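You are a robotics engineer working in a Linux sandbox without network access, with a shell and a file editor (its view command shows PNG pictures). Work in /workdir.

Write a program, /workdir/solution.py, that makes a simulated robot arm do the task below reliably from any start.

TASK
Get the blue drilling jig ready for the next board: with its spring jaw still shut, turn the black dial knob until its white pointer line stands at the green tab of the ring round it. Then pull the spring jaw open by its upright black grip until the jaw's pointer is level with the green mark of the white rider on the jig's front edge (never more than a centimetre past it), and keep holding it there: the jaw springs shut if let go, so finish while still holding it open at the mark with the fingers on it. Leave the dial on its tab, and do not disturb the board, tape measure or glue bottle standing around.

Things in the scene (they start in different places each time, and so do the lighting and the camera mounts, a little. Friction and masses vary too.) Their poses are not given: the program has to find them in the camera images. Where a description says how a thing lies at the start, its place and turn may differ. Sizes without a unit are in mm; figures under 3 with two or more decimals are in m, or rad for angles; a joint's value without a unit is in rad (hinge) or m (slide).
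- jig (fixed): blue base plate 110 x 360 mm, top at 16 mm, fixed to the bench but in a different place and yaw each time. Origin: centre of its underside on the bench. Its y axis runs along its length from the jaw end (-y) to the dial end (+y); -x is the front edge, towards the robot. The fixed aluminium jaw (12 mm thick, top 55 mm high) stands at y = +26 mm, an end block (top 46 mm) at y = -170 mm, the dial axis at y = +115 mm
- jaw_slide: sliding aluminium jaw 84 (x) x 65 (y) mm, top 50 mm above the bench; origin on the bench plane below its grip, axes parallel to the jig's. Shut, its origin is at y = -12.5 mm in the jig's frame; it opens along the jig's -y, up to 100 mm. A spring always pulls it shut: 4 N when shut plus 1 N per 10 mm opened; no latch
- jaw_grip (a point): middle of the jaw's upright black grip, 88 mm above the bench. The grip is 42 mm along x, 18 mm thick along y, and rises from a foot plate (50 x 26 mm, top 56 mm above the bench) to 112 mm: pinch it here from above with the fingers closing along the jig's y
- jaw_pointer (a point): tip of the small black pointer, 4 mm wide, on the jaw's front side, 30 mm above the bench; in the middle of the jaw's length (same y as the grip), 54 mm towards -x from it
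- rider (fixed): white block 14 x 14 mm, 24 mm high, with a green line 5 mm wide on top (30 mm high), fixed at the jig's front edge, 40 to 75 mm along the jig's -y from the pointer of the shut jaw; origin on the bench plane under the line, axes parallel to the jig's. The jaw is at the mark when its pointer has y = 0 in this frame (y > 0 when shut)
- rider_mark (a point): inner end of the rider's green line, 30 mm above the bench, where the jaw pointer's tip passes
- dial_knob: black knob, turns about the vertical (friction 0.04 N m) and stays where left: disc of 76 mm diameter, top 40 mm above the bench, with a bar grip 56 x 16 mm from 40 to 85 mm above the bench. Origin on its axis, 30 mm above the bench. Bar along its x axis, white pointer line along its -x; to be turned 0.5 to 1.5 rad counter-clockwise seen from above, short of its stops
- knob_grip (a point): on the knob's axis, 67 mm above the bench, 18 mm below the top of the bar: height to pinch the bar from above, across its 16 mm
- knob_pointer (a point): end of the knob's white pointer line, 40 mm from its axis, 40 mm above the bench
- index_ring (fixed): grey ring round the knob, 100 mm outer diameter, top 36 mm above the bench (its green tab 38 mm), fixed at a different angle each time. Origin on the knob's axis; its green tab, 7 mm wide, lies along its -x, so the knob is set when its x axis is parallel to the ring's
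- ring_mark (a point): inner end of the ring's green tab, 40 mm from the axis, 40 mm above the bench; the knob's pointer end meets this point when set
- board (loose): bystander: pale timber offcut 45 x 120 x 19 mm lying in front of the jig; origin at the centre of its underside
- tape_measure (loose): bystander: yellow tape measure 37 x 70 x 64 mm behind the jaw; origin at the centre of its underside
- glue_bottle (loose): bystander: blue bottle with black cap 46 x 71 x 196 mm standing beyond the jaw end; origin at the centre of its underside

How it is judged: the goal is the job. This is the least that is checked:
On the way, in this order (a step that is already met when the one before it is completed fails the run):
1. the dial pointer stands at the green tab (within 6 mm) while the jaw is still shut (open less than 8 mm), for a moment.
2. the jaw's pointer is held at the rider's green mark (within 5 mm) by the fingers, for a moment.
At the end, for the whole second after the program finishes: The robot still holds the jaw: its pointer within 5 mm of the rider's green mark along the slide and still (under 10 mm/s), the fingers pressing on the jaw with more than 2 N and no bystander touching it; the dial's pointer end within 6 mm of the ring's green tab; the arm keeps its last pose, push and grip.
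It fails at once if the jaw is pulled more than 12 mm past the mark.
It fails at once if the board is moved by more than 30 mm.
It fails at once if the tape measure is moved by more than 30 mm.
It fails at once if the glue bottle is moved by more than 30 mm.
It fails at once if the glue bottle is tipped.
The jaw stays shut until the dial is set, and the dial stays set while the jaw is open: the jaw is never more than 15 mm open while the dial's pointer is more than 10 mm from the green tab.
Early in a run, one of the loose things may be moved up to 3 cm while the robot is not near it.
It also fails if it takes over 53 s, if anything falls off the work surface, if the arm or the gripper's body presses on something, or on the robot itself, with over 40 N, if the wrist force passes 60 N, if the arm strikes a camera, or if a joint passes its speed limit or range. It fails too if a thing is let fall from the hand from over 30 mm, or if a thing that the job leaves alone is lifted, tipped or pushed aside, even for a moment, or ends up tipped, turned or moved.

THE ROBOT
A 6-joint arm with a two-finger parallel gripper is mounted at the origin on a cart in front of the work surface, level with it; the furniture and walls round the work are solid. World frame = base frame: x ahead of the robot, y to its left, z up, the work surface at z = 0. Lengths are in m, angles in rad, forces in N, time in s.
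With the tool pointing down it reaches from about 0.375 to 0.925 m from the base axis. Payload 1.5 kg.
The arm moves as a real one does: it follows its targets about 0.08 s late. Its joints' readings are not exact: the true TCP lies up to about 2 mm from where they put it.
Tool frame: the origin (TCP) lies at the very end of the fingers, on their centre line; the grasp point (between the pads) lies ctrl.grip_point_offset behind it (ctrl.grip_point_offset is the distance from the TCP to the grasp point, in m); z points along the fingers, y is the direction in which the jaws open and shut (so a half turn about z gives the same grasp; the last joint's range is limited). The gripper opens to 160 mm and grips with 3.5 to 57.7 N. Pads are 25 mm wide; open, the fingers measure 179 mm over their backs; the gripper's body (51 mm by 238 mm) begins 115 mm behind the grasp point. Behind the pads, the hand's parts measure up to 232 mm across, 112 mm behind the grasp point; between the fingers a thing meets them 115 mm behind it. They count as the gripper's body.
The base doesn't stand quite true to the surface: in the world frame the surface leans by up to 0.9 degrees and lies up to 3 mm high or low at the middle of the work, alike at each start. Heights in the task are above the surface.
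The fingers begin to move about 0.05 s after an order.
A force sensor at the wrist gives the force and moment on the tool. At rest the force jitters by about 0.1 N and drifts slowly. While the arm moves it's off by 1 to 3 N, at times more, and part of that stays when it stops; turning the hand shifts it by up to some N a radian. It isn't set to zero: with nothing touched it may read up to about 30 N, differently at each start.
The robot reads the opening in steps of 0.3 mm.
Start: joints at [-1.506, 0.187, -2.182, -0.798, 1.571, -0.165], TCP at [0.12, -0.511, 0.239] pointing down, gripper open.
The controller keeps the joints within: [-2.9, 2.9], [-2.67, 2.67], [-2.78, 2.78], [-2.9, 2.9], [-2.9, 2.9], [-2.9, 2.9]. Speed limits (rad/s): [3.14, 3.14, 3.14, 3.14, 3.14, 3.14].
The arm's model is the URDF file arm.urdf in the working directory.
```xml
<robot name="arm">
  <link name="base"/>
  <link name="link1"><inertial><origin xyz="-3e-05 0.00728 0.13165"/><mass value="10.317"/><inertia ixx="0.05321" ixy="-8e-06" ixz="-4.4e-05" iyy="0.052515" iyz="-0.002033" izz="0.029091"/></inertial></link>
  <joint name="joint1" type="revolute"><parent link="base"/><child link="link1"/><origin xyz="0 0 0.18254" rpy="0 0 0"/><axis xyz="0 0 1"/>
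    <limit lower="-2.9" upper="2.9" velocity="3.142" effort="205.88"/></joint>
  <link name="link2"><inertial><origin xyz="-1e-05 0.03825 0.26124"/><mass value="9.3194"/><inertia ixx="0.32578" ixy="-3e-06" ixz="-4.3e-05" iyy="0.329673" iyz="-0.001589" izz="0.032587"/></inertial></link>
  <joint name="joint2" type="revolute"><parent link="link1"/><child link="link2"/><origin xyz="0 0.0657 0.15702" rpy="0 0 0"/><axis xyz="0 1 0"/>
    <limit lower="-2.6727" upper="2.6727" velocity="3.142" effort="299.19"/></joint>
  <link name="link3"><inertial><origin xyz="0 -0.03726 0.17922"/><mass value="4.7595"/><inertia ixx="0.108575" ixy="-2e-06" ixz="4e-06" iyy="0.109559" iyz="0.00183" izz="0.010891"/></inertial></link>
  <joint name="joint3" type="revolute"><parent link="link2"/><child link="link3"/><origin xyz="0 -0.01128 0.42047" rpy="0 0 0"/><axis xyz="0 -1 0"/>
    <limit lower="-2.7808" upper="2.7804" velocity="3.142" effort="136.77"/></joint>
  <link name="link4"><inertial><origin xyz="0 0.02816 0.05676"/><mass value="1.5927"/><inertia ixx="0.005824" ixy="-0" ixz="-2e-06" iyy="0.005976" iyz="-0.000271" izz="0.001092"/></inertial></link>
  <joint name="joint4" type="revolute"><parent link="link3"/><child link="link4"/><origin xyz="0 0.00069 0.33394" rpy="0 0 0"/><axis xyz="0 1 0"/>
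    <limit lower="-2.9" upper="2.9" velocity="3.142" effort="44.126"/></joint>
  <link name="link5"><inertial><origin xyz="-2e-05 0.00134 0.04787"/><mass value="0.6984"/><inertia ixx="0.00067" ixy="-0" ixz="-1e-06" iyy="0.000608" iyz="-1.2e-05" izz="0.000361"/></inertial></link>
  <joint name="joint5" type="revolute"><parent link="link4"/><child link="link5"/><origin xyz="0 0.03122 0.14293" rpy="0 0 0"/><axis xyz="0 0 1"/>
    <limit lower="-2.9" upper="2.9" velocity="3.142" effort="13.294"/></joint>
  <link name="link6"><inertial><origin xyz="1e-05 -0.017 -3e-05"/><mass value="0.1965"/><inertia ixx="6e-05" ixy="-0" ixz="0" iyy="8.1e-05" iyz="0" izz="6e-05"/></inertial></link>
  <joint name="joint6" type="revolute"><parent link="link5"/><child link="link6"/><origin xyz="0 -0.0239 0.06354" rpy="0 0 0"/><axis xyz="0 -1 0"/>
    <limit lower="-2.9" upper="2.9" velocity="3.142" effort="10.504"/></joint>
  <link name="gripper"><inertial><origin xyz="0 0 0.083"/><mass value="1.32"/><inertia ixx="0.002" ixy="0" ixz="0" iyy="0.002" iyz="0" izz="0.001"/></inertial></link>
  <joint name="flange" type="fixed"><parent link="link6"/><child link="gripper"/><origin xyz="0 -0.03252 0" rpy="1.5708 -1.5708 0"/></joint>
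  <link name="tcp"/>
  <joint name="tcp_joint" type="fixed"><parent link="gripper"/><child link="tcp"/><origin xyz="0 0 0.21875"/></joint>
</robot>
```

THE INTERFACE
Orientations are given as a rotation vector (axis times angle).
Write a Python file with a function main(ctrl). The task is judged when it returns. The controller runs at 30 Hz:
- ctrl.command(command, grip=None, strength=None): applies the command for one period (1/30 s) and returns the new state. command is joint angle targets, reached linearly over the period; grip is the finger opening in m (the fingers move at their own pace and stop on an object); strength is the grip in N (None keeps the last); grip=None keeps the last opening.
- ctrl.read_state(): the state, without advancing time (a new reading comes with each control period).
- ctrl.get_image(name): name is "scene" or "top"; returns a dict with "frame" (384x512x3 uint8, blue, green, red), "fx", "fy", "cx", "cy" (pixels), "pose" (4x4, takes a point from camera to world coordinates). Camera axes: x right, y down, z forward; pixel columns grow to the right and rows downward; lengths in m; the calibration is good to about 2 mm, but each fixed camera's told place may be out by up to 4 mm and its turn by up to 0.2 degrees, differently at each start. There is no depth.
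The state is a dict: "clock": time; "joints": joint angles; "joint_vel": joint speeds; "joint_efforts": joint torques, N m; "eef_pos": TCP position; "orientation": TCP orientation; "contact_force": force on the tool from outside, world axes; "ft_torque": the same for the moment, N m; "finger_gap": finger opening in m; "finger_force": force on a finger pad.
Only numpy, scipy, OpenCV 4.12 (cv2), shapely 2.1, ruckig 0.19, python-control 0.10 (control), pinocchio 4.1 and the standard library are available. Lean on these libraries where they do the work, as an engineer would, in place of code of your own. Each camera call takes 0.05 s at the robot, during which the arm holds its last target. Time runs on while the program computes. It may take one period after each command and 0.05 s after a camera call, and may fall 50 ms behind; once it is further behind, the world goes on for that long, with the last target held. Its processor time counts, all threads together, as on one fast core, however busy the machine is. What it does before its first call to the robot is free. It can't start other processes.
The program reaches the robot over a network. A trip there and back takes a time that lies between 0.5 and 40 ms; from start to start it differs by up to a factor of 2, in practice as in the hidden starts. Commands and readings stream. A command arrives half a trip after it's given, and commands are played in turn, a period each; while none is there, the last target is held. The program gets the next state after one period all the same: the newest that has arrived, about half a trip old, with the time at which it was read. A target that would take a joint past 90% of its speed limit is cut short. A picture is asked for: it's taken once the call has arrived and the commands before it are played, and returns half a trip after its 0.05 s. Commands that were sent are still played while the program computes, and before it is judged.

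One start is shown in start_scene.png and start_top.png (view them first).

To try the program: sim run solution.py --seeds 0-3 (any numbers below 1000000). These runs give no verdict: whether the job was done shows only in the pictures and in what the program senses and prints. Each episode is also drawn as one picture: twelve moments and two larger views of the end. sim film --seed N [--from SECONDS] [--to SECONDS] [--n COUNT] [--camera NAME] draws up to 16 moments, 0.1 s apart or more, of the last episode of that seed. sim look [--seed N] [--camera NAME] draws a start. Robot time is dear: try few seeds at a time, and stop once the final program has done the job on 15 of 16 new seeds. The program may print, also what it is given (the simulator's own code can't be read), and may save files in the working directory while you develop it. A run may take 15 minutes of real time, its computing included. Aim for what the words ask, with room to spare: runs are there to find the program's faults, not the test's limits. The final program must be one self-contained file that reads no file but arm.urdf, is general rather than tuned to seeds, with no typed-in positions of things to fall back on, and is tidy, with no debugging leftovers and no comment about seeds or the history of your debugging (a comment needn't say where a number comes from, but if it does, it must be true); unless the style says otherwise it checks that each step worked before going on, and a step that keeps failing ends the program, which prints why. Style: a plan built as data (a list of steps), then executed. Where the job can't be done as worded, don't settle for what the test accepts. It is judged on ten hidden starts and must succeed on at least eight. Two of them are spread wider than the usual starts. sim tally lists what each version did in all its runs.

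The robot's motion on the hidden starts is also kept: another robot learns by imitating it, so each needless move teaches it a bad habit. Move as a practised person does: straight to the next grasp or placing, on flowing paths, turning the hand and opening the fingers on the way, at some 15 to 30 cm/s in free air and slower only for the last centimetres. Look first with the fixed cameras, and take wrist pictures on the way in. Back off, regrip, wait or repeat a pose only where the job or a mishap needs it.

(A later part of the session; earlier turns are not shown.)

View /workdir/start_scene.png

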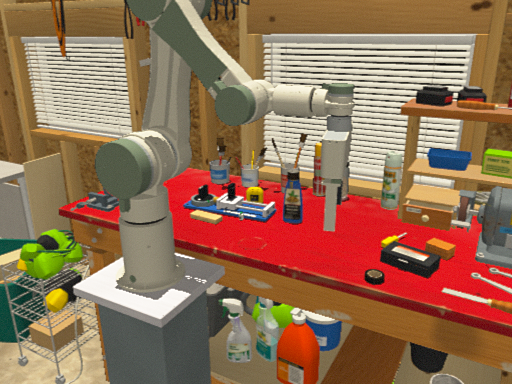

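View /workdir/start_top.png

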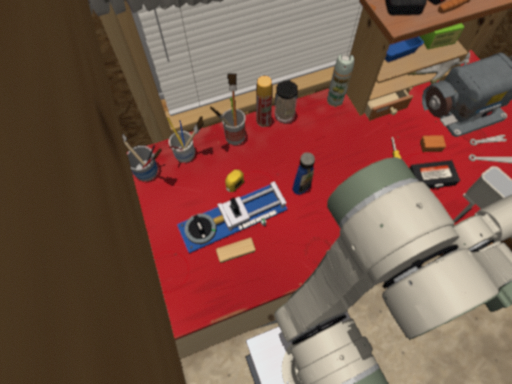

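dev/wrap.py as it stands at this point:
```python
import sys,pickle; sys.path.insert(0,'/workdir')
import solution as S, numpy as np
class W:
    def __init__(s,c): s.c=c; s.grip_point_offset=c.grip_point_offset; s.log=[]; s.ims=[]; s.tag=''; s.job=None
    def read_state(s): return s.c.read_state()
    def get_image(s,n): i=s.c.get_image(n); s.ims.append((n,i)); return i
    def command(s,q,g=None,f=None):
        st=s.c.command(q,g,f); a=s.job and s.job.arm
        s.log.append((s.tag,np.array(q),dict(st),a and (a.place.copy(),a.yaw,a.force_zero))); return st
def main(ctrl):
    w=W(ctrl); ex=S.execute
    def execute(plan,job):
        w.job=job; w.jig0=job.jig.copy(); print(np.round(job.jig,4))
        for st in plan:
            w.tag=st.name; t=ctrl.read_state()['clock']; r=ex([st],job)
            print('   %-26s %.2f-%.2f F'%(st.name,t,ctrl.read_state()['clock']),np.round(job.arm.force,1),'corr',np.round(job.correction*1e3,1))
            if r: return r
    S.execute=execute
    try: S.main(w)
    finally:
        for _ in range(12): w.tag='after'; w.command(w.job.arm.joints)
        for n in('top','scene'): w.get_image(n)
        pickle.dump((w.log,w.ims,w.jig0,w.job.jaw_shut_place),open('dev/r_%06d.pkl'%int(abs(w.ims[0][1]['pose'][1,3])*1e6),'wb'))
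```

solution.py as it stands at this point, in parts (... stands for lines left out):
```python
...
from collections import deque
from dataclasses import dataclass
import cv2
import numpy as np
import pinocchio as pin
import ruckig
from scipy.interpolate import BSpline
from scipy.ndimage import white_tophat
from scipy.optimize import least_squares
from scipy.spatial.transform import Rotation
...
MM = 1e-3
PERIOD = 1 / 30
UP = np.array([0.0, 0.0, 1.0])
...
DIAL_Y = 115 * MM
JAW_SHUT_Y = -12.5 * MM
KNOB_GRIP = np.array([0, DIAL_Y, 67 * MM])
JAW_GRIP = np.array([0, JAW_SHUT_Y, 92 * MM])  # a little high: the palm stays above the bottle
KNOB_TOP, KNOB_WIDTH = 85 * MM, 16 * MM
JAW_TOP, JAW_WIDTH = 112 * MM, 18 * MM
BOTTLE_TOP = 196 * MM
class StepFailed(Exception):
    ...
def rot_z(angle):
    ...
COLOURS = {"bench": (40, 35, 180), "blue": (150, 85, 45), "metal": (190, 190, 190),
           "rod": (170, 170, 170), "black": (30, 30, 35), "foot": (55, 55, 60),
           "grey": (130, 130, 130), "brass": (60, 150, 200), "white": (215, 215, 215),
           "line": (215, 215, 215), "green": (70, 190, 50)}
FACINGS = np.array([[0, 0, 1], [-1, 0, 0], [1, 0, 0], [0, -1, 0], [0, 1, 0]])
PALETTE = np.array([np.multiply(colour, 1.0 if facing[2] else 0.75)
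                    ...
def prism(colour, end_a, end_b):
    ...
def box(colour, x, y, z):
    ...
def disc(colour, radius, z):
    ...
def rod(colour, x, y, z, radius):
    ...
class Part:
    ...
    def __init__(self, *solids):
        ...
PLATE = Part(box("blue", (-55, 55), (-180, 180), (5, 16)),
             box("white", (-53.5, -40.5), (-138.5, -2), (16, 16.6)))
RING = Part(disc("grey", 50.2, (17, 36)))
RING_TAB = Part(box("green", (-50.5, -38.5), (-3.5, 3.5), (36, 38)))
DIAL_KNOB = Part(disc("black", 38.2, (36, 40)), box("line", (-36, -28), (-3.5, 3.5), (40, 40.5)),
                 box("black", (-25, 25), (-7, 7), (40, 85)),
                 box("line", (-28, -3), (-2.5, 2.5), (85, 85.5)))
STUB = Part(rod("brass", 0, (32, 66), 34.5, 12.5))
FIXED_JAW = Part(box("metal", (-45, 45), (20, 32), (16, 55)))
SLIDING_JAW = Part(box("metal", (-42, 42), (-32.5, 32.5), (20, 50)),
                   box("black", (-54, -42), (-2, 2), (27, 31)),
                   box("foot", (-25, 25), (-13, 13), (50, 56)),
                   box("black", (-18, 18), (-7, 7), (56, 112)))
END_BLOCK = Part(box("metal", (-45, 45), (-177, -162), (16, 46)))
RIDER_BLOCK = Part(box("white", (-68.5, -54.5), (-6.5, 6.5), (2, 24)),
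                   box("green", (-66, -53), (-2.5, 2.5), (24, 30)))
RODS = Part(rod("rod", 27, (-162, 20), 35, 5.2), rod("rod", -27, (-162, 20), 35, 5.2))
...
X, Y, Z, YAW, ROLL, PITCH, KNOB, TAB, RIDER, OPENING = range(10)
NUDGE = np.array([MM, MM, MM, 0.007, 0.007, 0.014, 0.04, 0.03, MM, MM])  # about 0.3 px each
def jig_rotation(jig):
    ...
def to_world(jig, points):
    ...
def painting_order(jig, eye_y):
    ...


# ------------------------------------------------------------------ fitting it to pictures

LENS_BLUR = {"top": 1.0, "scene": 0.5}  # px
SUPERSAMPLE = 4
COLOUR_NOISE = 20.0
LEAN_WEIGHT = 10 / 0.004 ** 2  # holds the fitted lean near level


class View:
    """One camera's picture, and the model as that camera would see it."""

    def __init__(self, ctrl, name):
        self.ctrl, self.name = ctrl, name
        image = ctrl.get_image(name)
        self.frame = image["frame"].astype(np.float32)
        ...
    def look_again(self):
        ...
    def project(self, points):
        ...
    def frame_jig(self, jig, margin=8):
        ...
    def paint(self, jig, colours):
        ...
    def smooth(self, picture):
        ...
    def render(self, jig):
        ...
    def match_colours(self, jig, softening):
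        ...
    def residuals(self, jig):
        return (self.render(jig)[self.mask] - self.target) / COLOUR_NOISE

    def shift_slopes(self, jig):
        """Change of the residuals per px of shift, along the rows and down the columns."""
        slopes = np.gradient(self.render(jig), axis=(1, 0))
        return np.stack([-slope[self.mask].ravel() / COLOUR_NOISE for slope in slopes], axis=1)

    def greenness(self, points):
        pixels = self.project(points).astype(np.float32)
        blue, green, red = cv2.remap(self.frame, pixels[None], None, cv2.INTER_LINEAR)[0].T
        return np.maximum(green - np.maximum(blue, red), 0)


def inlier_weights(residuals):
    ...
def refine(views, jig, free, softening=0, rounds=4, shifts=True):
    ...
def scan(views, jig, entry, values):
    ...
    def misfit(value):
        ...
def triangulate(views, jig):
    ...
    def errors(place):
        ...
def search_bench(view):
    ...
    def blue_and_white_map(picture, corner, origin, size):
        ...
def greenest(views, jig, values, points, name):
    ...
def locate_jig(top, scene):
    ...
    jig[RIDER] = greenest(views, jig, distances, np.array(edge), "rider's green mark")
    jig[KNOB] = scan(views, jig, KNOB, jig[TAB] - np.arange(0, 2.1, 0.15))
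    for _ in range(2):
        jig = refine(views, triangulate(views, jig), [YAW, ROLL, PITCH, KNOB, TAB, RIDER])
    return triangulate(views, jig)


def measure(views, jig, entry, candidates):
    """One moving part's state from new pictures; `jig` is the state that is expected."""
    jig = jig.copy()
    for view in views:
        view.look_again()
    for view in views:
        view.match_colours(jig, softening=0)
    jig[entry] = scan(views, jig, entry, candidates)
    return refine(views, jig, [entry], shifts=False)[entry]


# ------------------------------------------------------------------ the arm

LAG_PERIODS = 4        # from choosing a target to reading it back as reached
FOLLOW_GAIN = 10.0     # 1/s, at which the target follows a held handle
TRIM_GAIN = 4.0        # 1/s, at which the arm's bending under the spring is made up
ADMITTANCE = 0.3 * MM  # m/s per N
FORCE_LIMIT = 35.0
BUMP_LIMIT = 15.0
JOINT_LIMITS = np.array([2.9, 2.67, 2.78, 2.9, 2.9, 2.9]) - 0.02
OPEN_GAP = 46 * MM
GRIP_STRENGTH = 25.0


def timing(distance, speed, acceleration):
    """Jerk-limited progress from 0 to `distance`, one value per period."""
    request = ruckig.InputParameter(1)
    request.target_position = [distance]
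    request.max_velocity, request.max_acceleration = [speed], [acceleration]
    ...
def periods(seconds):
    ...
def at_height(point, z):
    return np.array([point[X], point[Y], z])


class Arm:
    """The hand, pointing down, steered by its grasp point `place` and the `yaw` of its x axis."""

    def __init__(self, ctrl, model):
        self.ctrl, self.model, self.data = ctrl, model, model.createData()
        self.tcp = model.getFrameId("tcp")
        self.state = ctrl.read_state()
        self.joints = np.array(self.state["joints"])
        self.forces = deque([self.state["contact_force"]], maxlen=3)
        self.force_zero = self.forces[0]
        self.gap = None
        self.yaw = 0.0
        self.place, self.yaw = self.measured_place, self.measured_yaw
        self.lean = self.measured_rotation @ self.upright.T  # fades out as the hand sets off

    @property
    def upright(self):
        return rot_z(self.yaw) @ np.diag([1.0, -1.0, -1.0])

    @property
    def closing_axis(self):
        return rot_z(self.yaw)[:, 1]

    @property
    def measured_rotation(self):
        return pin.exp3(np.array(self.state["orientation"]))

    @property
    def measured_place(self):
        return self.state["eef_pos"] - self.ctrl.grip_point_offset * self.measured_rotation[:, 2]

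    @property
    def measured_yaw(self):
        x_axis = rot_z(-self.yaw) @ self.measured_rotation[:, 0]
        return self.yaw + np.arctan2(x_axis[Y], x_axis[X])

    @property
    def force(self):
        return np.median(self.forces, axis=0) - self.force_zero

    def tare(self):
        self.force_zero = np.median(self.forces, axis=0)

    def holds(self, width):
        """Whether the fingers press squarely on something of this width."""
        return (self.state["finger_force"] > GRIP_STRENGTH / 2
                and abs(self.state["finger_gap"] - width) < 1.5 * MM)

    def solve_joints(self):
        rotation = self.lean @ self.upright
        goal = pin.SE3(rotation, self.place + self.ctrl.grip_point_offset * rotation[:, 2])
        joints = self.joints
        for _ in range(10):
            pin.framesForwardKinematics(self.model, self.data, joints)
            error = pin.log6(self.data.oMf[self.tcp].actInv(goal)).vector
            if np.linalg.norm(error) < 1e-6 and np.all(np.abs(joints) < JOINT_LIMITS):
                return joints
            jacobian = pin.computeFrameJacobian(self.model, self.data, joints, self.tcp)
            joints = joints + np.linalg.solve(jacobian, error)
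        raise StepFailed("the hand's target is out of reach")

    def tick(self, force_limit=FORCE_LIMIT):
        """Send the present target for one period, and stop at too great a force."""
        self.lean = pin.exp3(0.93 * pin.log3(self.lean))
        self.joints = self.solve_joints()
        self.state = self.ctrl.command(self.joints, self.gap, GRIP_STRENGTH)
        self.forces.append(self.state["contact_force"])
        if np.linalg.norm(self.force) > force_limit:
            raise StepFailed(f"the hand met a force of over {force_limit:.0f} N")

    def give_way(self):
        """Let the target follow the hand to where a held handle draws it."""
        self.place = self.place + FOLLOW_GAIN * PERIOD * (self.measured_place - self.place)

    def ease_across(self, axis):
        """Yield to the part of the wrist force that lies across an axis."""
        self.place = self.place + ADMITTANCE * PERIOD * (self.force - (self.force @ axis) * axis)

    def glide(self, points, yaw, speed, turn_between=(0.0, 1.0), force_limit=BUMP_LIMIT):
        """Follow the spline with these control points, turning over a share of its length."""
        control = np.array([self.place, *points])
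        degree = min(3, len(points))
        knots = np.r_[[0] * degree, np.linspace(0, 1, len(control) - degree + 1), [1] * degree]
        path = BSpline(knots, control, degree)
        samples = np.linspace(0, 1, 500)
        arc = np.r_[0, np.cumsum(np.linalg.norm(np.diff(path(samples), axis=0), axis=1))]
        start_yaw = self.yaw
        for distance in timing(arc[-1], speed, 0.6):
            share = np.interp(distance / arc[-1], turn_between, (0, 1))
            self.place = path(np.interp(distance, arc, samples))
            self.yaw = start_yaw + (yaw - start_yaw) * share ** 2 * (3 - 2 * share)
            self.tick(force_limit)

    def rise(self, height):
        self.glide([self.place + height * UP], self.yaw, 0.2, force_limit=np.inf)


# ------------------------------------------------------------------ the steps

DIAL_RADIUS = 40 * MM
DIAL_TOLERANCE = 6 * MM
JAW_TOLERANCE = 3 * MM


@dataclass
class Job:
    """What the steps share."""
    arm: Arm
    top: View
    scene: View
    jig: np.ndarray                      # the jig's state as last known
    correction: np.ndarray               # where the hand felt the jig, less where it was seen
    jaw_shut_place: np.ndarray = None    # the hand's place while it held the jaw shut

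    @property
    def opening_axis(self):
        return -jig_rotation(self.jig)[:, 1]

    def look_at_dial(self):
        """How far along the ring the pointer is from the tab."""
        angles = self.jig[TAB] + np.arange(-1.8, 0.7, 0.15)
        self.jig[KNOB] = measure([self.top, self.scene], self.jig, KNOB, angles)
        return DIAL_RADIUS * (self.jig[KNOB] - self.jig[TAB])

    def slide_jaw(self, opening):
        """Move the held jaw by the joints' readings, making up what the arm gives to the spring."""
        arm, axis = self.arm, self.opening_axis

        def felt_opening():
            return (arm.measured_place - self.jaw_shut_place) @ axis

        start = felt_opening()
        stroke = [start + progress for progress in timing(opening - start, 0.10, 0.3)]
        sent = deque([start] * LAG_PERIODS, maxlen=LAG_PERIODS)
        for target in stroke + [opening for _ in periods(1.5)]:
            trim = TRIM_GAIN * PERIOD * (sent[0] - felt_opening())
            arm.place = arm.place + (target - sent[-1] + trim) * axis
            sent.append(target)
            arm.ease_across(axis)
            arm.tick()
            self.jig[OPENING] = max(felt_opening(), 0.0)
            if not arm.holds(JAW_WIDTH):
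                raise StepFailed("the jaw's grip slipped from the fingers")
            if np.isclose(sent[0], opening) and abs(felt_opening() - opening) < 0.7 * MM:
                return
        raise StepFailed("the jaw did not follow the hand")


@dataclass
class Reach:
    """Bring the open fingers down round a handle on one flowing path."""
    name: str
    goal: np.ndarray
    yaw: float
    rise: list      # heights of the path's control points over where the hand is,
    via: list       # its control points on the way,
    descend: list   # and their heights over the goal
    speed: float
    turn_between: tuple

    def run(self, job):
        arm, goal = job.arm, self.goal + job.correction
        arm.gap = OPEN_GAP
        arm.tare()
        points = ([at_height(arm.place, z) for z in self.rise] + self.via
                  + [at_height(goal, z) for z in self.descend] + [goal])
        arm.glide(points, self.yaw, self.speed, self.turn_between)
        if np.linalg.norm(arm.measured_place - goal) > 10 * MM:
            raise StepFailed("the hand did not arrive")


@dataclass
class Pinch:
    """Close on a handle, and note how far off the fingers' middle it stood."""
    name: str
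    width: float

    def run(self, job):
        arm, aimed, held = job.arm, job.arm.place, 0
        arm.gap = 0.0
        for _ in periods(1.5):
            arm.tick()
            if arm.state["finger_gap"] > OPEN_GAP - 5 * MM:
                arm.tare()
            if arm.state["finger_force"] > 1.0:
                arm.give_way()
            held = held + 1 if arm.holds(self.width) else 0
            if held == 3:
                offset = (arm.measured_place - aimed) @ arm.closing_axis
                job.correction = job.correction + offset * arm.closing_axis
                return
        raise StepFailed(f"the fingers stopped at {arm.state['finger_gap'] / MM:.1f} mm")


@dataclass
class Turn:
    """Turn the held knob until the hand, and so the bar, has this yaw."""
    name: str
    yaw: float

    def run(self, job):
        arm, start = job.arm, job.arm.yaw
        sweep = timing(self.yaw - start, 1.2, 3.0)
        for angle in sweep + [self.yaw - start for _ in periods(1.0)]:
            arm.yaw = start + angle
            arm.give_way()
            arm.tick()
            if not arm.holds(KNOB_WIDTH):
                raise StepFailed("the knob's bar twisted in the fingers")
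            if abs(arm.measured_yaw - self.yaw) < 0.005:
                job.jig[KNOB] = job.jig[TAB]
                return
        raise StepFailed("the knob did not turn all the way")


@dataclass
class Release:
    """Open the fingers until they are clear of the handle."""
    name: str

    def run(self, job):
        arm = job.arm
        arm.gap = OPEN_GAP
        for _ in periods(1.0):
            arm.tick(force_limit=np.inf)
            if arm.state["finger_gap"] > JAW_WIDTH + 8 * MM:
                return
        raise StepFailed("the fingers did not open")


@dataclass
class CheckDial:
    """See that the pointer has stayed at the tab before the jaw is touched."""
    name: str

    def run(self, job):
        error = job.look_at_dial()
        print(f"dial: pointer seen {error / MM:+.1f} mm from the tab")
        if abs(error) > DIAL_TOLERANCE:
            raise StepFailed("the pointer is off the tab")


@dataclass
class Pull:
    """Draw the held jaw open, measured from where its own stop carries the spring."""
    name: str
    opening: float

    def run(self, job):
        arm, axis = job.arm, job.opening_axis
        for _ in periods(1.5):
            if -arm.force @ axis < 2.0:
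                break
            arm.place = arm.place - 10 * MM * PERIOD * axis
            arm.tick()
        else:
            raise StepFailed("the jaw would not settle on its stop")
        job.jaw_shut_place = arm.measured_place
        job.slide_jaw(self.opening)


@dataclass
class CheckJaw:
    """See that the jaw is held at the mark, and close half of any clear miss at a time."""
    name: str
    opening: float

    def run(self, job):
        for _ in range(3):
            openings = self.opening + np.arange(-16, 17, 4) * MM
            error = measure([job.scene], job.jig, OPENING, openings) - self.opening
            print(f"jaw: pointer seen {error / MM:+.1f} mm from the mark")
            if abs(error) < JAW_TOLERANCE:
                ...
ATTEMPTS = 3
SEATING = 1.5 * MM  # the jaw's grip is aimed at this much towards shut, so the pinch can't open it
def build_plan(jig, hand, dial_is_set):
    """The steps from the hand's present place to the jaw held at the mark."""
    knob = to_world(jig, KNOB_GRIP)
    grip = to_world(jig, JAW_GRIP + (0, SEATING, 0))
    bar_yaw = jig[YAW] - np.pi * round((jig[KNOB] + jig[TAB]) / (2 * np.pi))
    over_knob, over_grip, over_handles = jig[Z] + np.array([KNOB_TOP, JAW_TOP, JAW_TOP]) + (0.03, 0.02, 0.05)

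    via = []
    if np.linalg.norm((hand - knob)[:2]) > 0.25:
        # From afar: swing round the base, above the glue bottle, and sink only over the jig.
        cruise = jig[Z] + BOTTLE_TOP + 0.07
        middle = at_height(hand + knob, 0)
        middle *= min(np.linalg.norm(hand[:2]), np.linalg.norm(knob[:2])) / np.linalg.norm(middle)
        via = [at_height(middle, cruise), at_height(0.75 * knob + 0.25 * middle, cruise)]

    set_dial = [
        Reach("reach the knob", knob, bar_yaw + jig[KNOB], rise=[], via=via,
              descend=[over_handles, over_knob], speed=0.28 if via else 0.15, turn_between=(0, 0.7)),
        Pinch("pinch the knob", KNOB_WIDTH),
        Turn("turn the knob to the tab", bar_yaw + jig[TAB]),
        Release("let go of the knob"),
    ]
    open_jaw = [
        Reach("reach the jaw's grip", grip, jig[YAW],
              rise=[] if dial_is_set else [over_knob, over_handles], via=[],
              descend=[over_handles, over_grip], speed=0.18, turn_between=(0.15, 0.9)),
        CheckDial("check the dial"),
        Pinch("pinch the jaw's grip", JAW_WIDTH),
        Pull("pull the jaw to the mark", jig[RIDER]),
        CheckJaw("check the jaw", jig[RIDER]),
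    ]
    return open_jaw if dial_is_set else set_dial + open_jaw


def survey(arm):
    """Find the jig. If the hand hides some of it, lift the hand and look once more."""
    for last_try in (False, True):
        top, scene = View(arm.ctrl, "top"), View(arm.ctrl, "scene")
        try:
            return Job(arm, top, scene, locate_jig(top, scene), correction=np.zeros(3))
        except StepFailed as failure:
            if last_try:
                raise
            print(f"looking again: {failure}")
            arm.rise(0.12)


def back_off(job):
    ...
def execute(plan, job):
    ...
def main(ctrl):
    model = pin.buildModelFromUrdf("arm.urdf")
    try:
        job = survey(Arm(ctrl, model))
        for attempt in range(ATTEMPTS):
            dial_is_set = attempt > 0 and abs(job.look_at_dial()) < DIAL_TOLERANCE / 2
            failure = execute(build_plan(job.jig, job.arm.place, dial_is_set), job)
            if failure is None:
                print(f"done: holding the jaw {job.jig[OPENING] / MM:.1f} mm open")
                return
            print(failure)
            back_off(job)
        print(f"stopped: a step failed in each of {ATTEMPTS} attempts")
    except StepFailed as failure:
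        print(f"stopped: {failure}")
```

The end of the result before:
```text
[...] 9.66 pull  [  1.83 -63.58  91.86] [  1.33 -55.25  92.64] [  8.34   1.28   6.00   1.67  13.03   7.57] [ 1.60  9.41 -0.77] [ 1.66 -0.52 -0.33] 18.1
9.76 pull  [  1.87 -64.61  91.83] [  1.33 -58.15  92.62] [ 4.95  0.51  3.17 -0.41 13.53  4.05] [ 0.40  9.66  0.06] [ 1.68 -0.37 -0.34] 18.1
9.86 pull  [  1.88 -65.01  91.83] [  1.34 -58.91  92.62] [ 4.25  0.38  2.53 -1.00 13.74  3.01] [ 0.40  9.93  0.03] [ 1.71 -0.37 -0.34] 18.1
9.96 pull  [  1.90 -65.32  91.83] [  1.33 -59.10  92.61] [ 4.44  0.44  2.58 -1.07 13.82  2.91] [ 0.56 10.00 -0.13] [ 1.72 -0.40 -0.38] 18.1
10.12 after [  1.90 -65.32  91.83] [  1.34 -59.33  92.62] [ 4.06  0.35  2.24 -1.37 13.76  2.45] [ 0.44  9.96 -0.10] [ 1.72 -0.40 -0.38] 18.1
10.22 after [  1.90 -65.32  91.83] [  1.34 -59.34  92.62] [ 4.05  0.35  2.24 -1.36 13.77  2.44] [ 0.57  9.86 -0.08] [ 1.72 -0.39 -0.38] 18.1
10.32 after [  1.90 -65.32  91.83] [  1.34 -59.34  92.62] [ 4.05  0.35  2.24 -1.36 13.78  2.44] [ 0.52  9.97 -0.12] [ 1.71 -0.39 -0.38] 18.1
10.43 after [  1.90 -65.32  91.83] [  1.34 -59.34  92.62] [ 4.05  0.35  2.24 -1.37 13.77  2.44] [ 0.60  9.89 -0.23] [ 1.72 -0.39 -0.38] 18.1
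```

```bash
cd /workdir; cat > dev/chk.py <<'E'
import os; os.environ['OPENBLAS_NUM_THREADS']='1'
import sys,pickle,glob; sys.path.insert(0,'.')
from solution import *
np.set_printoptions(precision=1,suppress=True,linewidth=220)
class C:
    def __init__(s,d): s.d=d
    def get_image(s,n): return s.d[n]
rows=[]
for f in sys.argv[1:]:
    log,ims,_,_=pickle.load(open(f,'rb')); c=C(dict(ims[:2])); vs=[View(c,'top'),View(c,'scene')]; jig=locate_jig(*vs); jig[KNOB]=jig[TAB]; pal=[v.palette for v in vs]
    out=[];r=[]
    for d,op in((dict(ims[2:4]),0),(dict(ims[-2:]),jig[RIDER])):
        c.d=d; jig[OPENING]=op
        for sel in(vs,vs[:1],vs[1:]):
            for v,p in zip(vs,pal): v.palette=p
            out.append(40*(measure(sel,jig,KNOB,jig[TAB]+np.arange(-1.8,.7,.15))-jig[TAB]))
        for v in vs:
            u,w=v.project(to_world(jig,np.array([0,.115,.05]))).astype(int); r.append(v.frame[w-20:w+20,u-20:u+20])
            if op: r.append(v.render(jig).__array__()[max(w-20-v.corner[1],0):,max(u-20-v.corner[0],0):][:40,:40])
    print(f,np.array(out)); rows.append(np.hstack([np.pad(x,((40-x.shape[0],0),(0,40-x.shape[1]),(0,0))) for x in r]))
cv2.imwrite('dev/v.png',cv2.resize((np.vstack(rows[:6])*1.3).clip(0,255).astype('u1'),None,fx=7,fy=7,interpolation=cv2.INTER_NEAREST))
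E
python dev/chk.py dev/r_*.pkl
```

View /workdir/dev/v.png

```text
dev/r_164380.pkl [ 1.  -1.1  1.7  1.2  0.5  1.6]
dev/r_172943.pkl [-1.  12.4 -1.4 -0.6  1.  -1.5]
dev/r_177685.pkl [ 5.8  7.5  1.3  0.4 -0.2  1.4]
dev/r_180076.pkl [-0.4  0.1 -0.7  0.8  1.5 -0.6]
dev/r_186517.pkl [-0.1  6.  -2.6 -0.3  1.1 -2. ]
```

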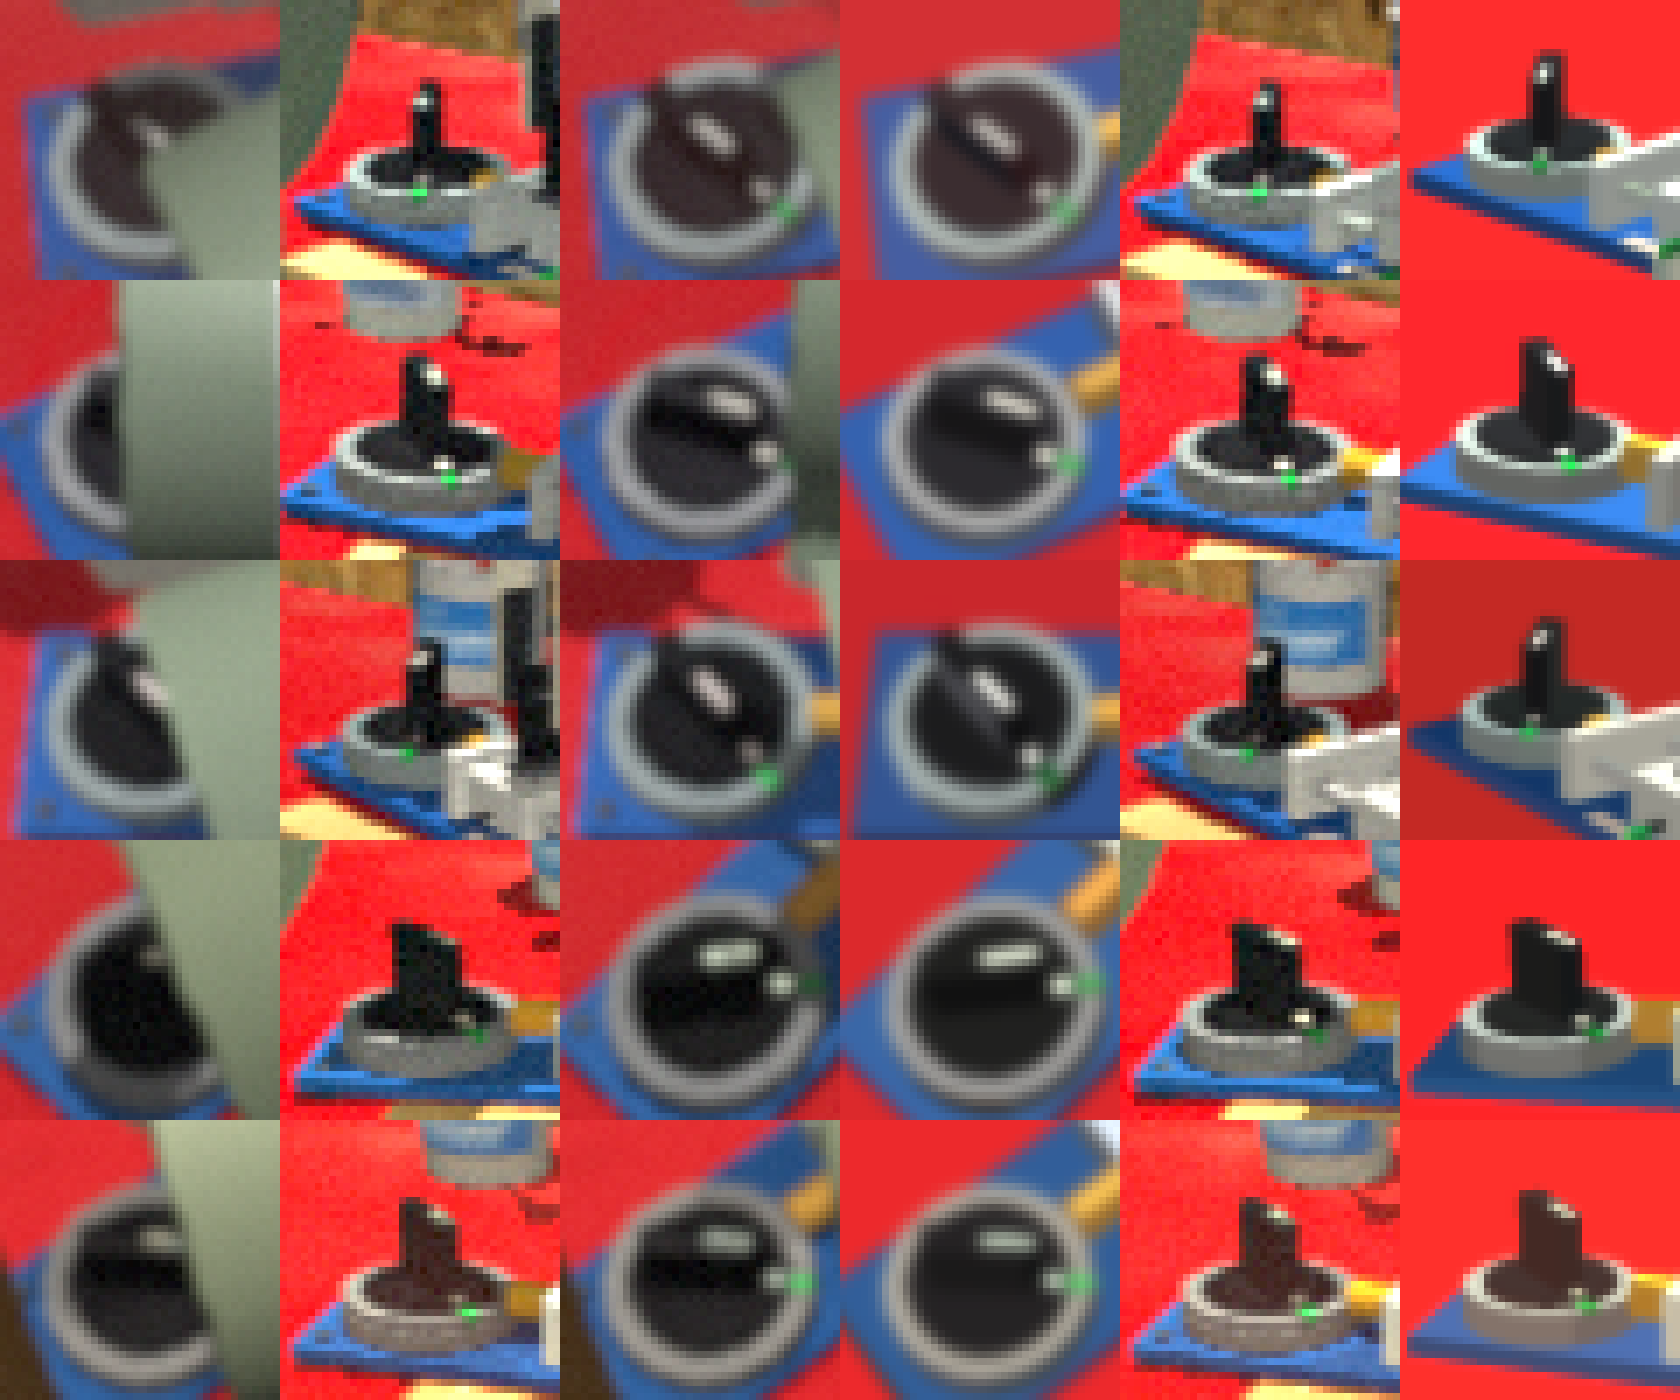

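```bash
cd /workdir; python - <<'E'
s=open('solution.py').read()
def rep(a,b):
    global s
    assert s.count(a)==1,a
    s=s.replace(a,b)
a=s.index("def measure("); b=s.index("# ------------------------------------------------------------------ the arm")
s=s[:a]+'''def measure(view, jig, entry, candidates, spot):
    """One moving part's state from a new picture, or None if the jig is hidden round `spot`."""
    jig = jig.copy()
    view.look_again()
    view.match_colours(jig, softening=0)
    jig[entry] = scan([view], jig, entry, candidates)
    jig = refine([view], jig, [entry], shifts=False)
    return jig[entry] if view.likeness(jig, spot) > CLEAR_VIEW else None


'''+s[b:]
rep('''    def greenness(self''','''    def likeness(self, jig, spot):
        """Correlation of the picture with the model in a small patch round a spot on the jig."""
        centre = self.project(to_world(jig, spot))
        seen = cv2.getRectSubPix(self.frame, PATCH_SIZE, tuple(centre))
        drawn = cv2.getRectSubPix(self.render(jig), PATCH_SIZE, tuple(centre - self.corner))
        return cv2.matchTemplate(seen, drawn, cv2.TM_CCOEFF_NORMED).item()

    def greenness(self''')
rep('''fitted lean near level
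''','''fitted lean near level
PATCH_SIZE = (24, 16)  # px, about the size of the dial or the jaw in the scene camera
CLEAR_VIEW = 0.7  # least likeness at which a part counts as seen
''')
rep("    top: View\n    scene: View\n","    scene: View                          # the camera that the working arm leaves a view\n")
rep("Job(arm, top, scene,","Job(arm, scene,")
a=s.index("    def look_at_dial"); b=s.index("    def slide_jaw")
s=s[:a]+'''    def dial_error(self):
        """How far the pointer is from the tab: as seen, or if hidden, as the hand left it."""
        angles = self.jig[TAB] + np.arange(-1.8, 0.7, 0.15)
        seen = measure(self.scene, self.jig, KNOB, angles, np.array([0, DIAL_Y, 45 * MM]))
        if seen is not None:
            self.jig[KNOB] = seen
        error = DIAL_RADIUS * (self.jig[KNOB] - self.jig[TAB])
        print(f"dial {'hidden, felt' if seen is None else 'seen'} {error / MM:+.1f} mm from the tab")
        return error

    def jaw_error(self):
        """How far the jaw is past the mark: as seen, or if hidden, as the hand feels it."""
        felt = self.jig[OPENING]
        spot = np.array([0, JAW_SHUT_Y - felt, 35 * MM])
        seen = measure(self.scene, self.jig, OPENING, felt + np.arange(-16, 17, 4) * MM, spot)
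        error = (felt if seen is None else seen) - self.jig[RIDER]
        print(f"jaw {'hidden, felt' if seen is None else 'seen'} {error / MM:+.1f} mm from the mark")
        return error

'''+s[b:]
rep('''        error = job.look_at_dial()
        print(f"dial: pointer seen {error / MM:+.1f} mm from the tab")
        if abs(error) > DIAL_TOLERANCE:''','''        if abs(job.dial_error()) > DIAL_TOLERANCE:''')
rep('''    name: str
    opening: float

    def run(self, job):
        for _ in range(3):
            openings = self.opening + np.arange(-16, 17, 4) * MM
            error = measure([job.scene], job.jig, OPENING, openings) - self.opening
            print(f"jaw: pointer seen {error / MM:+.1f} mm from the mark")
''','''    name: str

    def run(self, job):
        for _ in range(3):
            error = job.jaw_error()
''')
rep('CheckJaw("check the jaw", jig[RIDER])','CheckJaw("check the jaw")')
rep("job.look_at_dial()","job.dial_error()")
# track the knob's angle all through the turn, so a retry knows where it was left
rep('''            arm.give_way()
            arm.tick()
            if not arm.holds(KNOB_WIDTH):''','''            arm.give_way()
            arm.tick()
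            job.jig[KNOB] = job.jig[TAB] + arm.measured_yaw - self.yaw
            if not arm.holds(KNOB_WIDTH):''')
rep('''                job.jig[KNOB] = job.jig[TAB]
''','')
rep('''    over_knob, over_grip, over_handles = jig[Z] + np.array([KNOB_TOP, JAW_TOP, JAW_TOP]) + (0.03, 0.02, 0.05)
''','''    over_knob = jig[Z] + KNOB_TOP + 0.03
    over_grip = jig[Z] + JAW_TOP + 0.02
    over_handles = jig[Z] + JAW_TOP + 0.05
''')
open('solution.py','w').write(s)
E
sim run dev/wrap.py --seeds 10,14,15,17 | grep -v -e "reach the" -e "let go" -e "check the"
cat > dev/chk2.py <<'E'
import os; os.environ['OPENBLAS_NUM_THREADS']='1'
import sys,pickle,glob,copy; sys.path.insert(0,'.')
import solution as S
from solution import *
S.CLEAR_VIEW=-1
class C:
    def __init__(s,d): s.d=d
    def get_image(s,n): return s.d[n]
for f in sorted(glob.glob('dev/r_*.pkl')):
    log,ims,_,_=pickle.load(open(f,'rb')); c=C(dict(ims[:2])); vs=[View(c,'top'),View(c,'scene')]; jig=locate_jig(*vs); k0=jig[KNOB]; jig[KNOB]=jig[TAB]; v=vs[1]; pal=v.palette
    sc=[i for n,i in ims if n=='scene']
    def m(im,j,e,cand,spot,k):
        c.d={'scene':im}; v.palette=pal; r=measure(v,j,e,cand,spot); j2=j.copy(); j2[e]=r; return '%+5.1f(%.2f)'%(k*(r-j[e]),v.likeness(j2,spot))
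    def occ(im,spot,a,b,col):
        im=copy.deepcopy(im); u=int(v.project(to_world(jig,spot))[0]); im['frame'][:,u+a:u+b]=col; return im
    sp=np.array([0,DIAL_Y,.045]); an=jig[TAB]+np.arange(-1.8,.7,.15)
    print(f[6:12],'dial',m(sc[1],jig,KNOB,an,sp,40),'unturned %.0f'%(40*(k0-jig[TAB])),m(sc[0],jig,KNOB,an,sp,40),*[m(occ(sc[1],sp,-60,b,col),jig,KNOB,an,sp,40) for b in(-6,0,6,14) for col in((140,150,150),(70,90,70))])
    j=jig.copy(); j[OPENING]=j[RIDER]; sp=np.array([0,JAW_SHUT_Y-j[RIDER],.035]); an=j[RIDER]+np.arange(-16,17,4)*MM
    print('        jaw',m(sc[-1],j,OPENING,an,sp,1e3),*[m(occ(sc[-1],sp,b,b+18,col),j,OPENING,an,sp,1e3) for b in(6,0,-6,-12) for col in((140,70,40),(40,40,40))])
    if 1:
        c.d=dict(ims[-2:]); t=vs[0]; print('        top view of dial at end',(lambda r:round(40*(r-j[TAB]),1))(measure(t,j,KNOB,j[TAB]+np.arange(-.6,.7,.15),np.array([0,DIAL_Y,.045]))))
E
python dev/chk2.py
```

```text
seed 10: ran (11.49 s, 0.25 s of it while the program computed)
  peaks (forces smoothed over 0.04 s; joint_speed as a share of its limit): {'wrist_N': 8.49, 'joint_speed': 0.39}
  printed:
    [ 6.0610e-01 -7.3200e-02  6.0000e-04 -2.8380e-01  3.4000e-03 -3.4000e-03
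     -1.6190e-01  1.0567e+00  4.1000e-02  0.0000e+00]
       pinch the knob             4.15-4.48 F [-2.  -1.2  2.1] corr [0.1 0.2 0. ]
       turn the knob to the tab   4.48-6.08 F [-0.7  1.7 -0.8] corr [0.1 0.2 0. ]
    dial seen +0.1 mm from the tab
       pinch the jaw's grip       8.20-8.53 F [-3.3 -1.7  3.9] corr [-0.3 -1.   0. ]
       pull the jaw to the mark   8.53-9.57 F [3.4 7.6 0.5] corr [-0.3 -1.   0. ]
    jaw seen +0.2 mm from the mark
    done: holding the jaw 41.1 mm open
seed 14: ran (11.78 s, 0.27 s of it while the program computed)
  peaks (forces smoothed over 0.04 s; joint_speed as a share of its limit): {'wrist_N': 15.26, 'joint_speed': 0.38}
  printed:
    [ 5.621e-01  1.620e-02  3.000e-04  2.907e-01 -4.000e-04 -2.800e-03
     -3.117e-01  9.902e-01  5.500e-02  0.000e+00]
       pinch the knob             4.28-4.61 F [-2.3 -7.6  3.5] corr [-0.1 -3.9  0. ]
       turn the knob to the tab   4.61-6.28 F [ 2.8  0.3 -6.3] corr [-0.1 -3.9  0. ]
    dial seen +0.6 mm from the tab
       pinch the jaw's grip       8.35-8.68 F [ 1.4 -2.3 -0.7] corr [ 0.5 -5.8  0. ]
       pull the jaw to the mark   8.68-9.85 F [-3.2  9.3  2.4] corr [ 0.5 -5.8  0. ]
    jaw seen -0.7 mm from the mark
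    done: holding the jaw 54.6 mm open
seed 15: ran (11.39 s, 0.28 s of it while the program computed)
  peaks (forces smoothed over 0.04 s; joint_speed as a share of its limit): {'wrist_N': 10.68, 'joint_speed': 0.38}
  printed:
    [ 0.5831  0.0087 -0.0009 -0.3662  0.0027 -0.0076  0.0833  0.8441  0.0401
      0.    ]
       pinch the knob             4.39-4.72 F [ 1.4  0.5 -1.6] corr [0.2 0.8 0. ]
       turn the knob to the tab   4.72-5.96 F [ 0.1  2.6 -2.4] corr [0.2 0.8 0. ]
    dial seen +0.8 mm from the tab
       pinch the jaw's grip       8.07-8.41 F [-5.4 -2.8  7.1] corr [-0.3 -0.5  0. ]
       pull the jaw to the mark   8.41-9.44 F [3.3 7.6 0.2] corr [-0.3 -0.5  0. ]
    jaw seen +0.5 mm from the mark
    done: holding the jaw 40.1 mm open
seed 17: ran (11.79 s, 0.25 s of it while the program computed)
  peaks (forces smoothed over 0.04 s; joint_speed as a share of its limit): {'wrist_N': 12.03, 'joint_speed': 0.39}
  printed:
    [ 5.313e-01  7.680e-02 -4.000e-04 -1.084e-01  4.000e-04 -6.500e-03
     -7.700e-03  9.409e-01  7.440e-02  0.000e+00]
       pinch the knob             4.44-4.78 F [ 0.1 -0.7 -0.4] corr [0.  0.2 0. ]
       turn the knob to the tab   4.78-6.14 F [ 5.   1.  -7.7] corr [0.  0.2 0. ]
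    dial seen -1.5 mm from the tab
       pinch the jaw's grip       8.22-8.55 F [-3.2 -2.8  4.9] corr [-0.1 -1.2  0. ]
       pull the jaw to the mark   8.55-9.88 F [ 2.5 11.6  0.5] corr [-0.1 -1.2  0. ]
    jaw seen -0.8 mm from the mark
    done: holding the jaw 73.8 mm open
seed 10 drawn, picture: /workdir/pics/film_24_10.png
seed 14 drawn, picture: /workdir/pics/film_24_14.png
seed 15 drawn, picture: /workdir/pics/film_24_15.png
seed 17 drawn, picture: /workdir/pics/film_24_17.png
4 run
163785 dial  +0.8(0.91) unturned -30 -30.3(0.96)  +0.8(0.79)  +1.2(0.80)  +7.2(0.61)  +7.2(0.67) +28.3(0.38) +28.2(0.62) +28.4(0.00) +26.8(0.00)
        jaw  +0.3(0.83)  +0.7(0.61)  +3.3(0.56)  +4.0(0.51)  +3.4(0.46)  +4.4(0.29)  +9.0(0.27)  -1.0(0.52)  -1.4(0.48)
        top view of dial at end 0.4
164380 dial  +1.7(0.92) unturned -26 -24.4(0.98)  +2.0(0.77)  +2.3(0.77)  +9.1(0.58)  +8.6(0.63) +30.4(0.35) +29.8(0.56) +30.2(0.00) +28.8(0.00)
        jaw  -0.6(0.75)  -0.7(0.52)  -0.6(0.45)  +1.3(0.38)  +0.9(0.32)  -4.5(0.22)  +1.2(0.18)  -4.2(0.47)  -3.7(0.41)
        top view of dial at end 0.5
172943 dial  -1.4(0.95) unturned -33 -31.6(0.98)  -1.4(0.77)  -1.4(0.78)  -0.5(0.59)  +0.1(0.63) +28.0(0.56) +27.3(0.52) +28.5(0.00) +29.9(0.00)
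        jaw  -0.7(0.57)  -0.8(0.48)  -0.7(0.41)  -3.8(0.38)  -0.2(0.35)  -3.9(0.32)  -3.6(0.31)  -0.8(0.48)  -3.0(0.54)
        top view of dial at end 1.0
173129 dial  +0.6(0.96) unturned -52 -52.6(0.99)  +0.6(0.71)  +0.3(0.73)  -1.4(0.42)  -1.2(0.59) +15.3(0.66) +14.5(0.61) +29.1(0.00) +27.5(0.00)
        jaw  -0.4(0.79)  -1.0(0.63)  -1.2(0.64)  -3.3(0.43)  +0.1(0.41)  +0.3(0.38)  -0.0(0.27)  +0.2(0.44)  +0.4(0.38)
        top view of dial at end 3.4
176570 dial  +0.1(0.86) unturned -49 -48.9(0.96)  +0.0(0.73)  -0.2(0.72)  -0.6(0.51) +10.3(0.59) +31.0(0.51) +32.5(0.60) +29.6(0.00) +31.6(0.00)
        jaw  +0.1(0.74)  -0.1(0.56)  +0.1(0.51)  +0.3(0.48)  +0.0(0.45)  -0.8(0.29)  -0.2(0.30)  -7.8(0.39)  -4.0(0.34)
        top view of dial at end 1.3
177685 dial  +1.3(0.85) unturned -35 -35.8(0.90)  +1.6(0.76)  +1.5(0.81) +16.4(0.61) +16.9(0.78) +29.6(0.27) +28.3(0.71) +29.3(0.00) +26.6(0.00)
        jaw  -0.8(0.87)  -0.2(0.60)  +0.2(0.52)  +0.5(0.48)  +0.1(0.43)  -1.0(0.35)  -1.4(0.31)  -1.2(0.51)  -3.3(0.46)
        top view of dial at end -0.2
180076 dial  -0.7(0.96) unturned -37 -36.0(0.98)  -0.9(0.79)  -0.9(0.78)  -0.1(0.51)  -0.5(0.63) +23.4(0.65) +22.2(0.56) +33.7(0.00) +35.8(0.00)
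        jaw  -0.9(0.69)  -0.7(0.47)  -0.7(0.43)  -4.5(0.30)  -0.5(0.32)  -8.6(0.33)  -0.5(0.19)  -4.8(0.43)  -4.4(0.35)
        top view of dial at end 1.5
186395 dial  -1.5(0.97) unturned -38 -37.2(0.99)  -1.7(0.81)  -1.8(0.80)  -0.8(0.65)  -0.0(0.67) +29.7(0.55) +30.3(0.62) +29.9(0.00) +30.0(0.00)
        jaw  -0.7(0.70)  -0.4(0.58)  -0.2(0.48)  +1.0(0.34)  +0.9(0.27)  -3.8(0.20)  +0.6(0.22)  -0.0(0.46)  -3.1(0.43)
        top view of dial at end 1.7
186517 dial  -2.6(0.97) unturned -42 -41.6(0.98)  -2.9(0.75)  -3.5(0.73)  -3.9(0.60)  -3.6(0.61) +32.6(0.62) +33.8(0.60) +33.6(0.00) +36.1(0.00)
        jaw  -0.8(0.74)  -1.1(0.58)  -1.0(0.54)  -3.4(0.40)  -0.3(0.39)  -7.7(0.39)  -0.7(0.28)  -0.3(0.42)  -0.4(0.25)
        top view of dial at end 1.1
```

```bash
cd /workdir; python - <<'E'
s=open('solution.py').read()
def rep(a,b):
    global s
    assert s.count(a)==1,a
    s=s.replace(a,b)
rep('CLEAR_VIEW = 0.7  # least likeness at which a part counts as seen\n','CLEAR_VIEW = {KNOB: 0.8, OPENING: 0.6}  # least likeness at which a part counts as seen\n')
rep("> CLEAR_VIEW else","> CLEAR_VIEW[entry] else")
rep("GRIP_STRENGTH = 25.0\n","CLOSING_STRENGTH = 10.0  # gentle, while one finger may meet the handle before the other\nGRIP_STRENGTH = 25.0\n")
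rep("self.gap = None\n","self.gap, self.strength = None, GRIP_STRENGTH\n")
rep("self.gap, GRIP_STRENGTH)","self.gap, self.strength)")
rep('''        arm.gap = 0.0
''','''        arm.gap, arm.strength = 0.0, CLOSING_STRENGTH
''')
rep('''            held = held + 1 if arm.holds(self.width) else 0
            if held == 3:''','''                if arm.state["finger_gap"] < self.width + 4 * MM:
                    arm.strength = GRIP_STRENGTH
            held = held + 1 if arm.holds(self.width) else 0
            if held == 2:''')
rep('''        arm.gap = OPEN_GAP
        for _ in periods(1.0):''','''        arm.gap, arm.strength = OPEN_GAP, GRIP_STRENGTH
        for _ in periods(1.0):''')
open('solution.py','w').write(s)
E
cat > dev/fault1.py <<'E'
# faults: first look fails; jig seen 9 mm off and knob 0.2 rad off; first turn stops 0.35 rad short
import sys; sys.path.insert(0,'/workdir'); sys.path.insert(0,'/workdir/dev')
import solution as S, wrap, numpy as np
def main(ctrl):
    loc=S.locate_jig; n=[0,0]
    def locate(t,s):
        n[0]+=1
        if n[0]==1: raise S.StepFailed('injected')
        j=loc(t,s); seen=s.project(j[:3]); j[:2]+=(-.005,-.008); j[S.KNOB]+=.2; s.shift=s.shift+seen-s.project(j[:3]); return j
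    S.locate_jig=locate; bp=S.build_plan
    def build(*a):
        p=bp(*a); n[1]+=1
        if n[1]==1: p[2].yaw-=.35
        return p
    S.build_plan=build
    wrap.main(ctrl)
E
cat > dev/fault2.py <<'E'
# faults: jaw grip aimed 7 mm towards open; first jaw check fails; second pull is 6 mm short
import sys; sys.path.insert(0,'/workdir'); sys.path.insert(0,'/workdir/dev')
import solution as S, wrap, numpy as np
def main(ctrl):
    n=[0]; bp=S.build_plan; S.SEATING=-.007
    class Bad:
        name='inject'
        def run(s,job): job.jaw_error(); raise S.StepFailed('injected')
    def build(*a):
        p=bp(*a); n[0]+=1
        if n[0]==1: p[-1]=Bad()
        else: p[-2].opening-=.006
        return p
    S.build_plan=build
    wrap.main(ctrl)
E
sim run dev/fault1.py --seeds 6; sim run dev/fault2.py --seeds 18
```

```text
seed 6: ran (18.48 s, 0.26 s of it while the program computed)
  peaks (forces smoothed over 0.04 s; joint_speed as a share of its limit): {'wrist_N': 16.49, 'joint_speed': 0.28}
  printed:
    looking again: injected
    [ 5.660e-01 -6.250e-02  6.000e-04 -1.007e-01  7.000e-04 -6.700e-03
      2.847e-01  8.225e-01  7.000e-02  0.000e+00]
       reach the knob             1.67-5.40 F [-2.  -0.6 -2. ] corr [0. 0. 0.]
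       pinch the knob             5.40-5.77 F [-8.7 10.4  4.7] corr [-1.4  7.5  0. ]
       turn the knob to the tab   5.77-6.50 F [  5.3  -0.7 -11.8] corr [-1.4  7.5  0. ]
       let go of the knob         6.50-6.70 F [ 0.4 -0.4 -0.2] corr [-1.4  7.5  0. ]
       reach the jaw's grip       6.70-8.57 F [-0.5  0.8 -0.9] corr [-1.4  7.5  0. ]
    dial seen -12.5 mm from the tab
       check the dial             8.57-8.65 F [-0.5  0.8 -0.9] corr [-1.4  7.5  0. ]
    could not check the dial: the pointer is off the tab
    dial seen -12.4 mm from the tab
    [ 5.660e-01 -6.250e-02  6.000e-04 -1.007e-01  7.000e-04 -6.700e-03
      5.120e-01  8.225e-01  7.000e-02  0.000e+00]
       reach the knob             9.70-11.40 F [-0.8 -0.6 -1.9] corr [-1.4  7.5  0. ]
       pinch the knob             11.40-11.77 F [ 3.3 -1.5 -2.5] corr [-1.   6.6  0. ]
       turn the knob to the tab   11.77-12.63 F [  9.4  -1.2 -12.8] corr [-1.   6.6  0. ]
       let go of the knob         12.63-12.83 F [-0.5 -0.  -0.4] corr [-1.   6.6  0. ]
       reach the jaw's grip       12.83-14.67 F [ 0.6  0.5 -0.9] corr [-1.   6.6  0. ]
    dial seen -0.4 mm from the tab
       check the dial             14.67-14.75 F [ 0.6  0.5 -0.9] corr [-1.   6.6  0. ]
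       pinch the jaw's grip       14.75-15.12 F [-1.1  2.7  3.3] corr [-0.9  8.   0. ]
       pull the jaw to the mark   15.12-16.52 F [ 2.1 11.2  0.5] corr [-0.9  8.   0. ]
    jaw seen +0.3 mm from the mark
       check the jaw              16.52-16.60 F [ 2.1 11.2  0.5] corr [-0.9  8.   0. ]
    done: holding the jaw 70.4 mm open
seed 6 drawn, picture: /workdir/pics/film_25_6.png
1 run
seed 18: ran (18.7 s, 0.24 s of it while the program computed)
  peaks (forces smoothed over 0.04 s; joint_speed as a share of its limit): {'wrist_N': 11.41, 'joint_speed': 0.38}
  printed:
    [ 0.5526  0.0791 -0.0014 -0.3338  0.0049 -0.006   0.0177  0.9406  0.0699
      0.    ]
       reach the knob             0.38-4.51 F [ 0.  -0.8 -0.7] corr [0. 0. 0.]
       pinch the knob             4.51-4.84 F [-3.3 -1.4  3. ] corr [-0. -0.  0.]
       turn the knob to the tab   4.84-6.21 F [ 0.1  2.7 -2.3] corr [-0. -0.  0.]
       let go of the knob         6.21-6.38 F [-0.1 -0.5 -0.6] corr [-0. -0.  0.]
       reach the jaw's grip       6.38-8.28 F [-0.2  0.3 -0.2] corr [-0. -0.  0.]
    dial seen -0.3 mm from the tab
       check the dial             8.28-8.36 F [-0.2  0.3 -0.2] corr [-0. -0.  0.]
       pinch the jaw's grip       8.36-8.69 F [-0.3  3.8  3.9] corr [0.9 2.5 0. ]
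       pull the jaw to the mark   8.69-10.62 F [ 3.9 10.9  0. ] corr [0.9 2.5 0. ]
    jaw seen -0.5 mm from the mark
       inject                     10.62-10.70 F [ 3.9 10.9  0. ] corr [0.9 2.5 0. ]
    could not inject: injected
    dial seen -0.1 mm from the tab
    [ 0.5526  0.0791 -0.0014 -0.3338  0.0049 -0.006   0.9387  0.9406  0.0699
      0.    ]
       reach the jaw's grip       13.18-14.11 F [-0.1 -0.3 -1.5] corr [0.9 2.5 0. ]
    dial seen -0.2 mm from the tab
       check the dial             14.11-14.18 F [-0.1 -0.3 -1.5] corr [0.9 2.5 0. ]
       pinch the jaw's grip       14.18-14.52 F [ 1.6  3.3 -0.6] corr [1.6 4.5 0. ]
       pull the jaw to the mark   14.52-16.18 F [ 3.5 10.6 -0.3] corr [1.6 4.5 0. ]
    jaw seen -6.5 mm from the mark
    jaw hidden, felt -2.8 mm from the mark
       check the jaw              16.18-16.84 F [ 3.1 10.9  0.3] corr [1.6 4.5 0. ]
    done: holding the jaw 67.1 mm open
seed 18 drawn, picture: /workdir/pics/film_26_18.png
1 run
```

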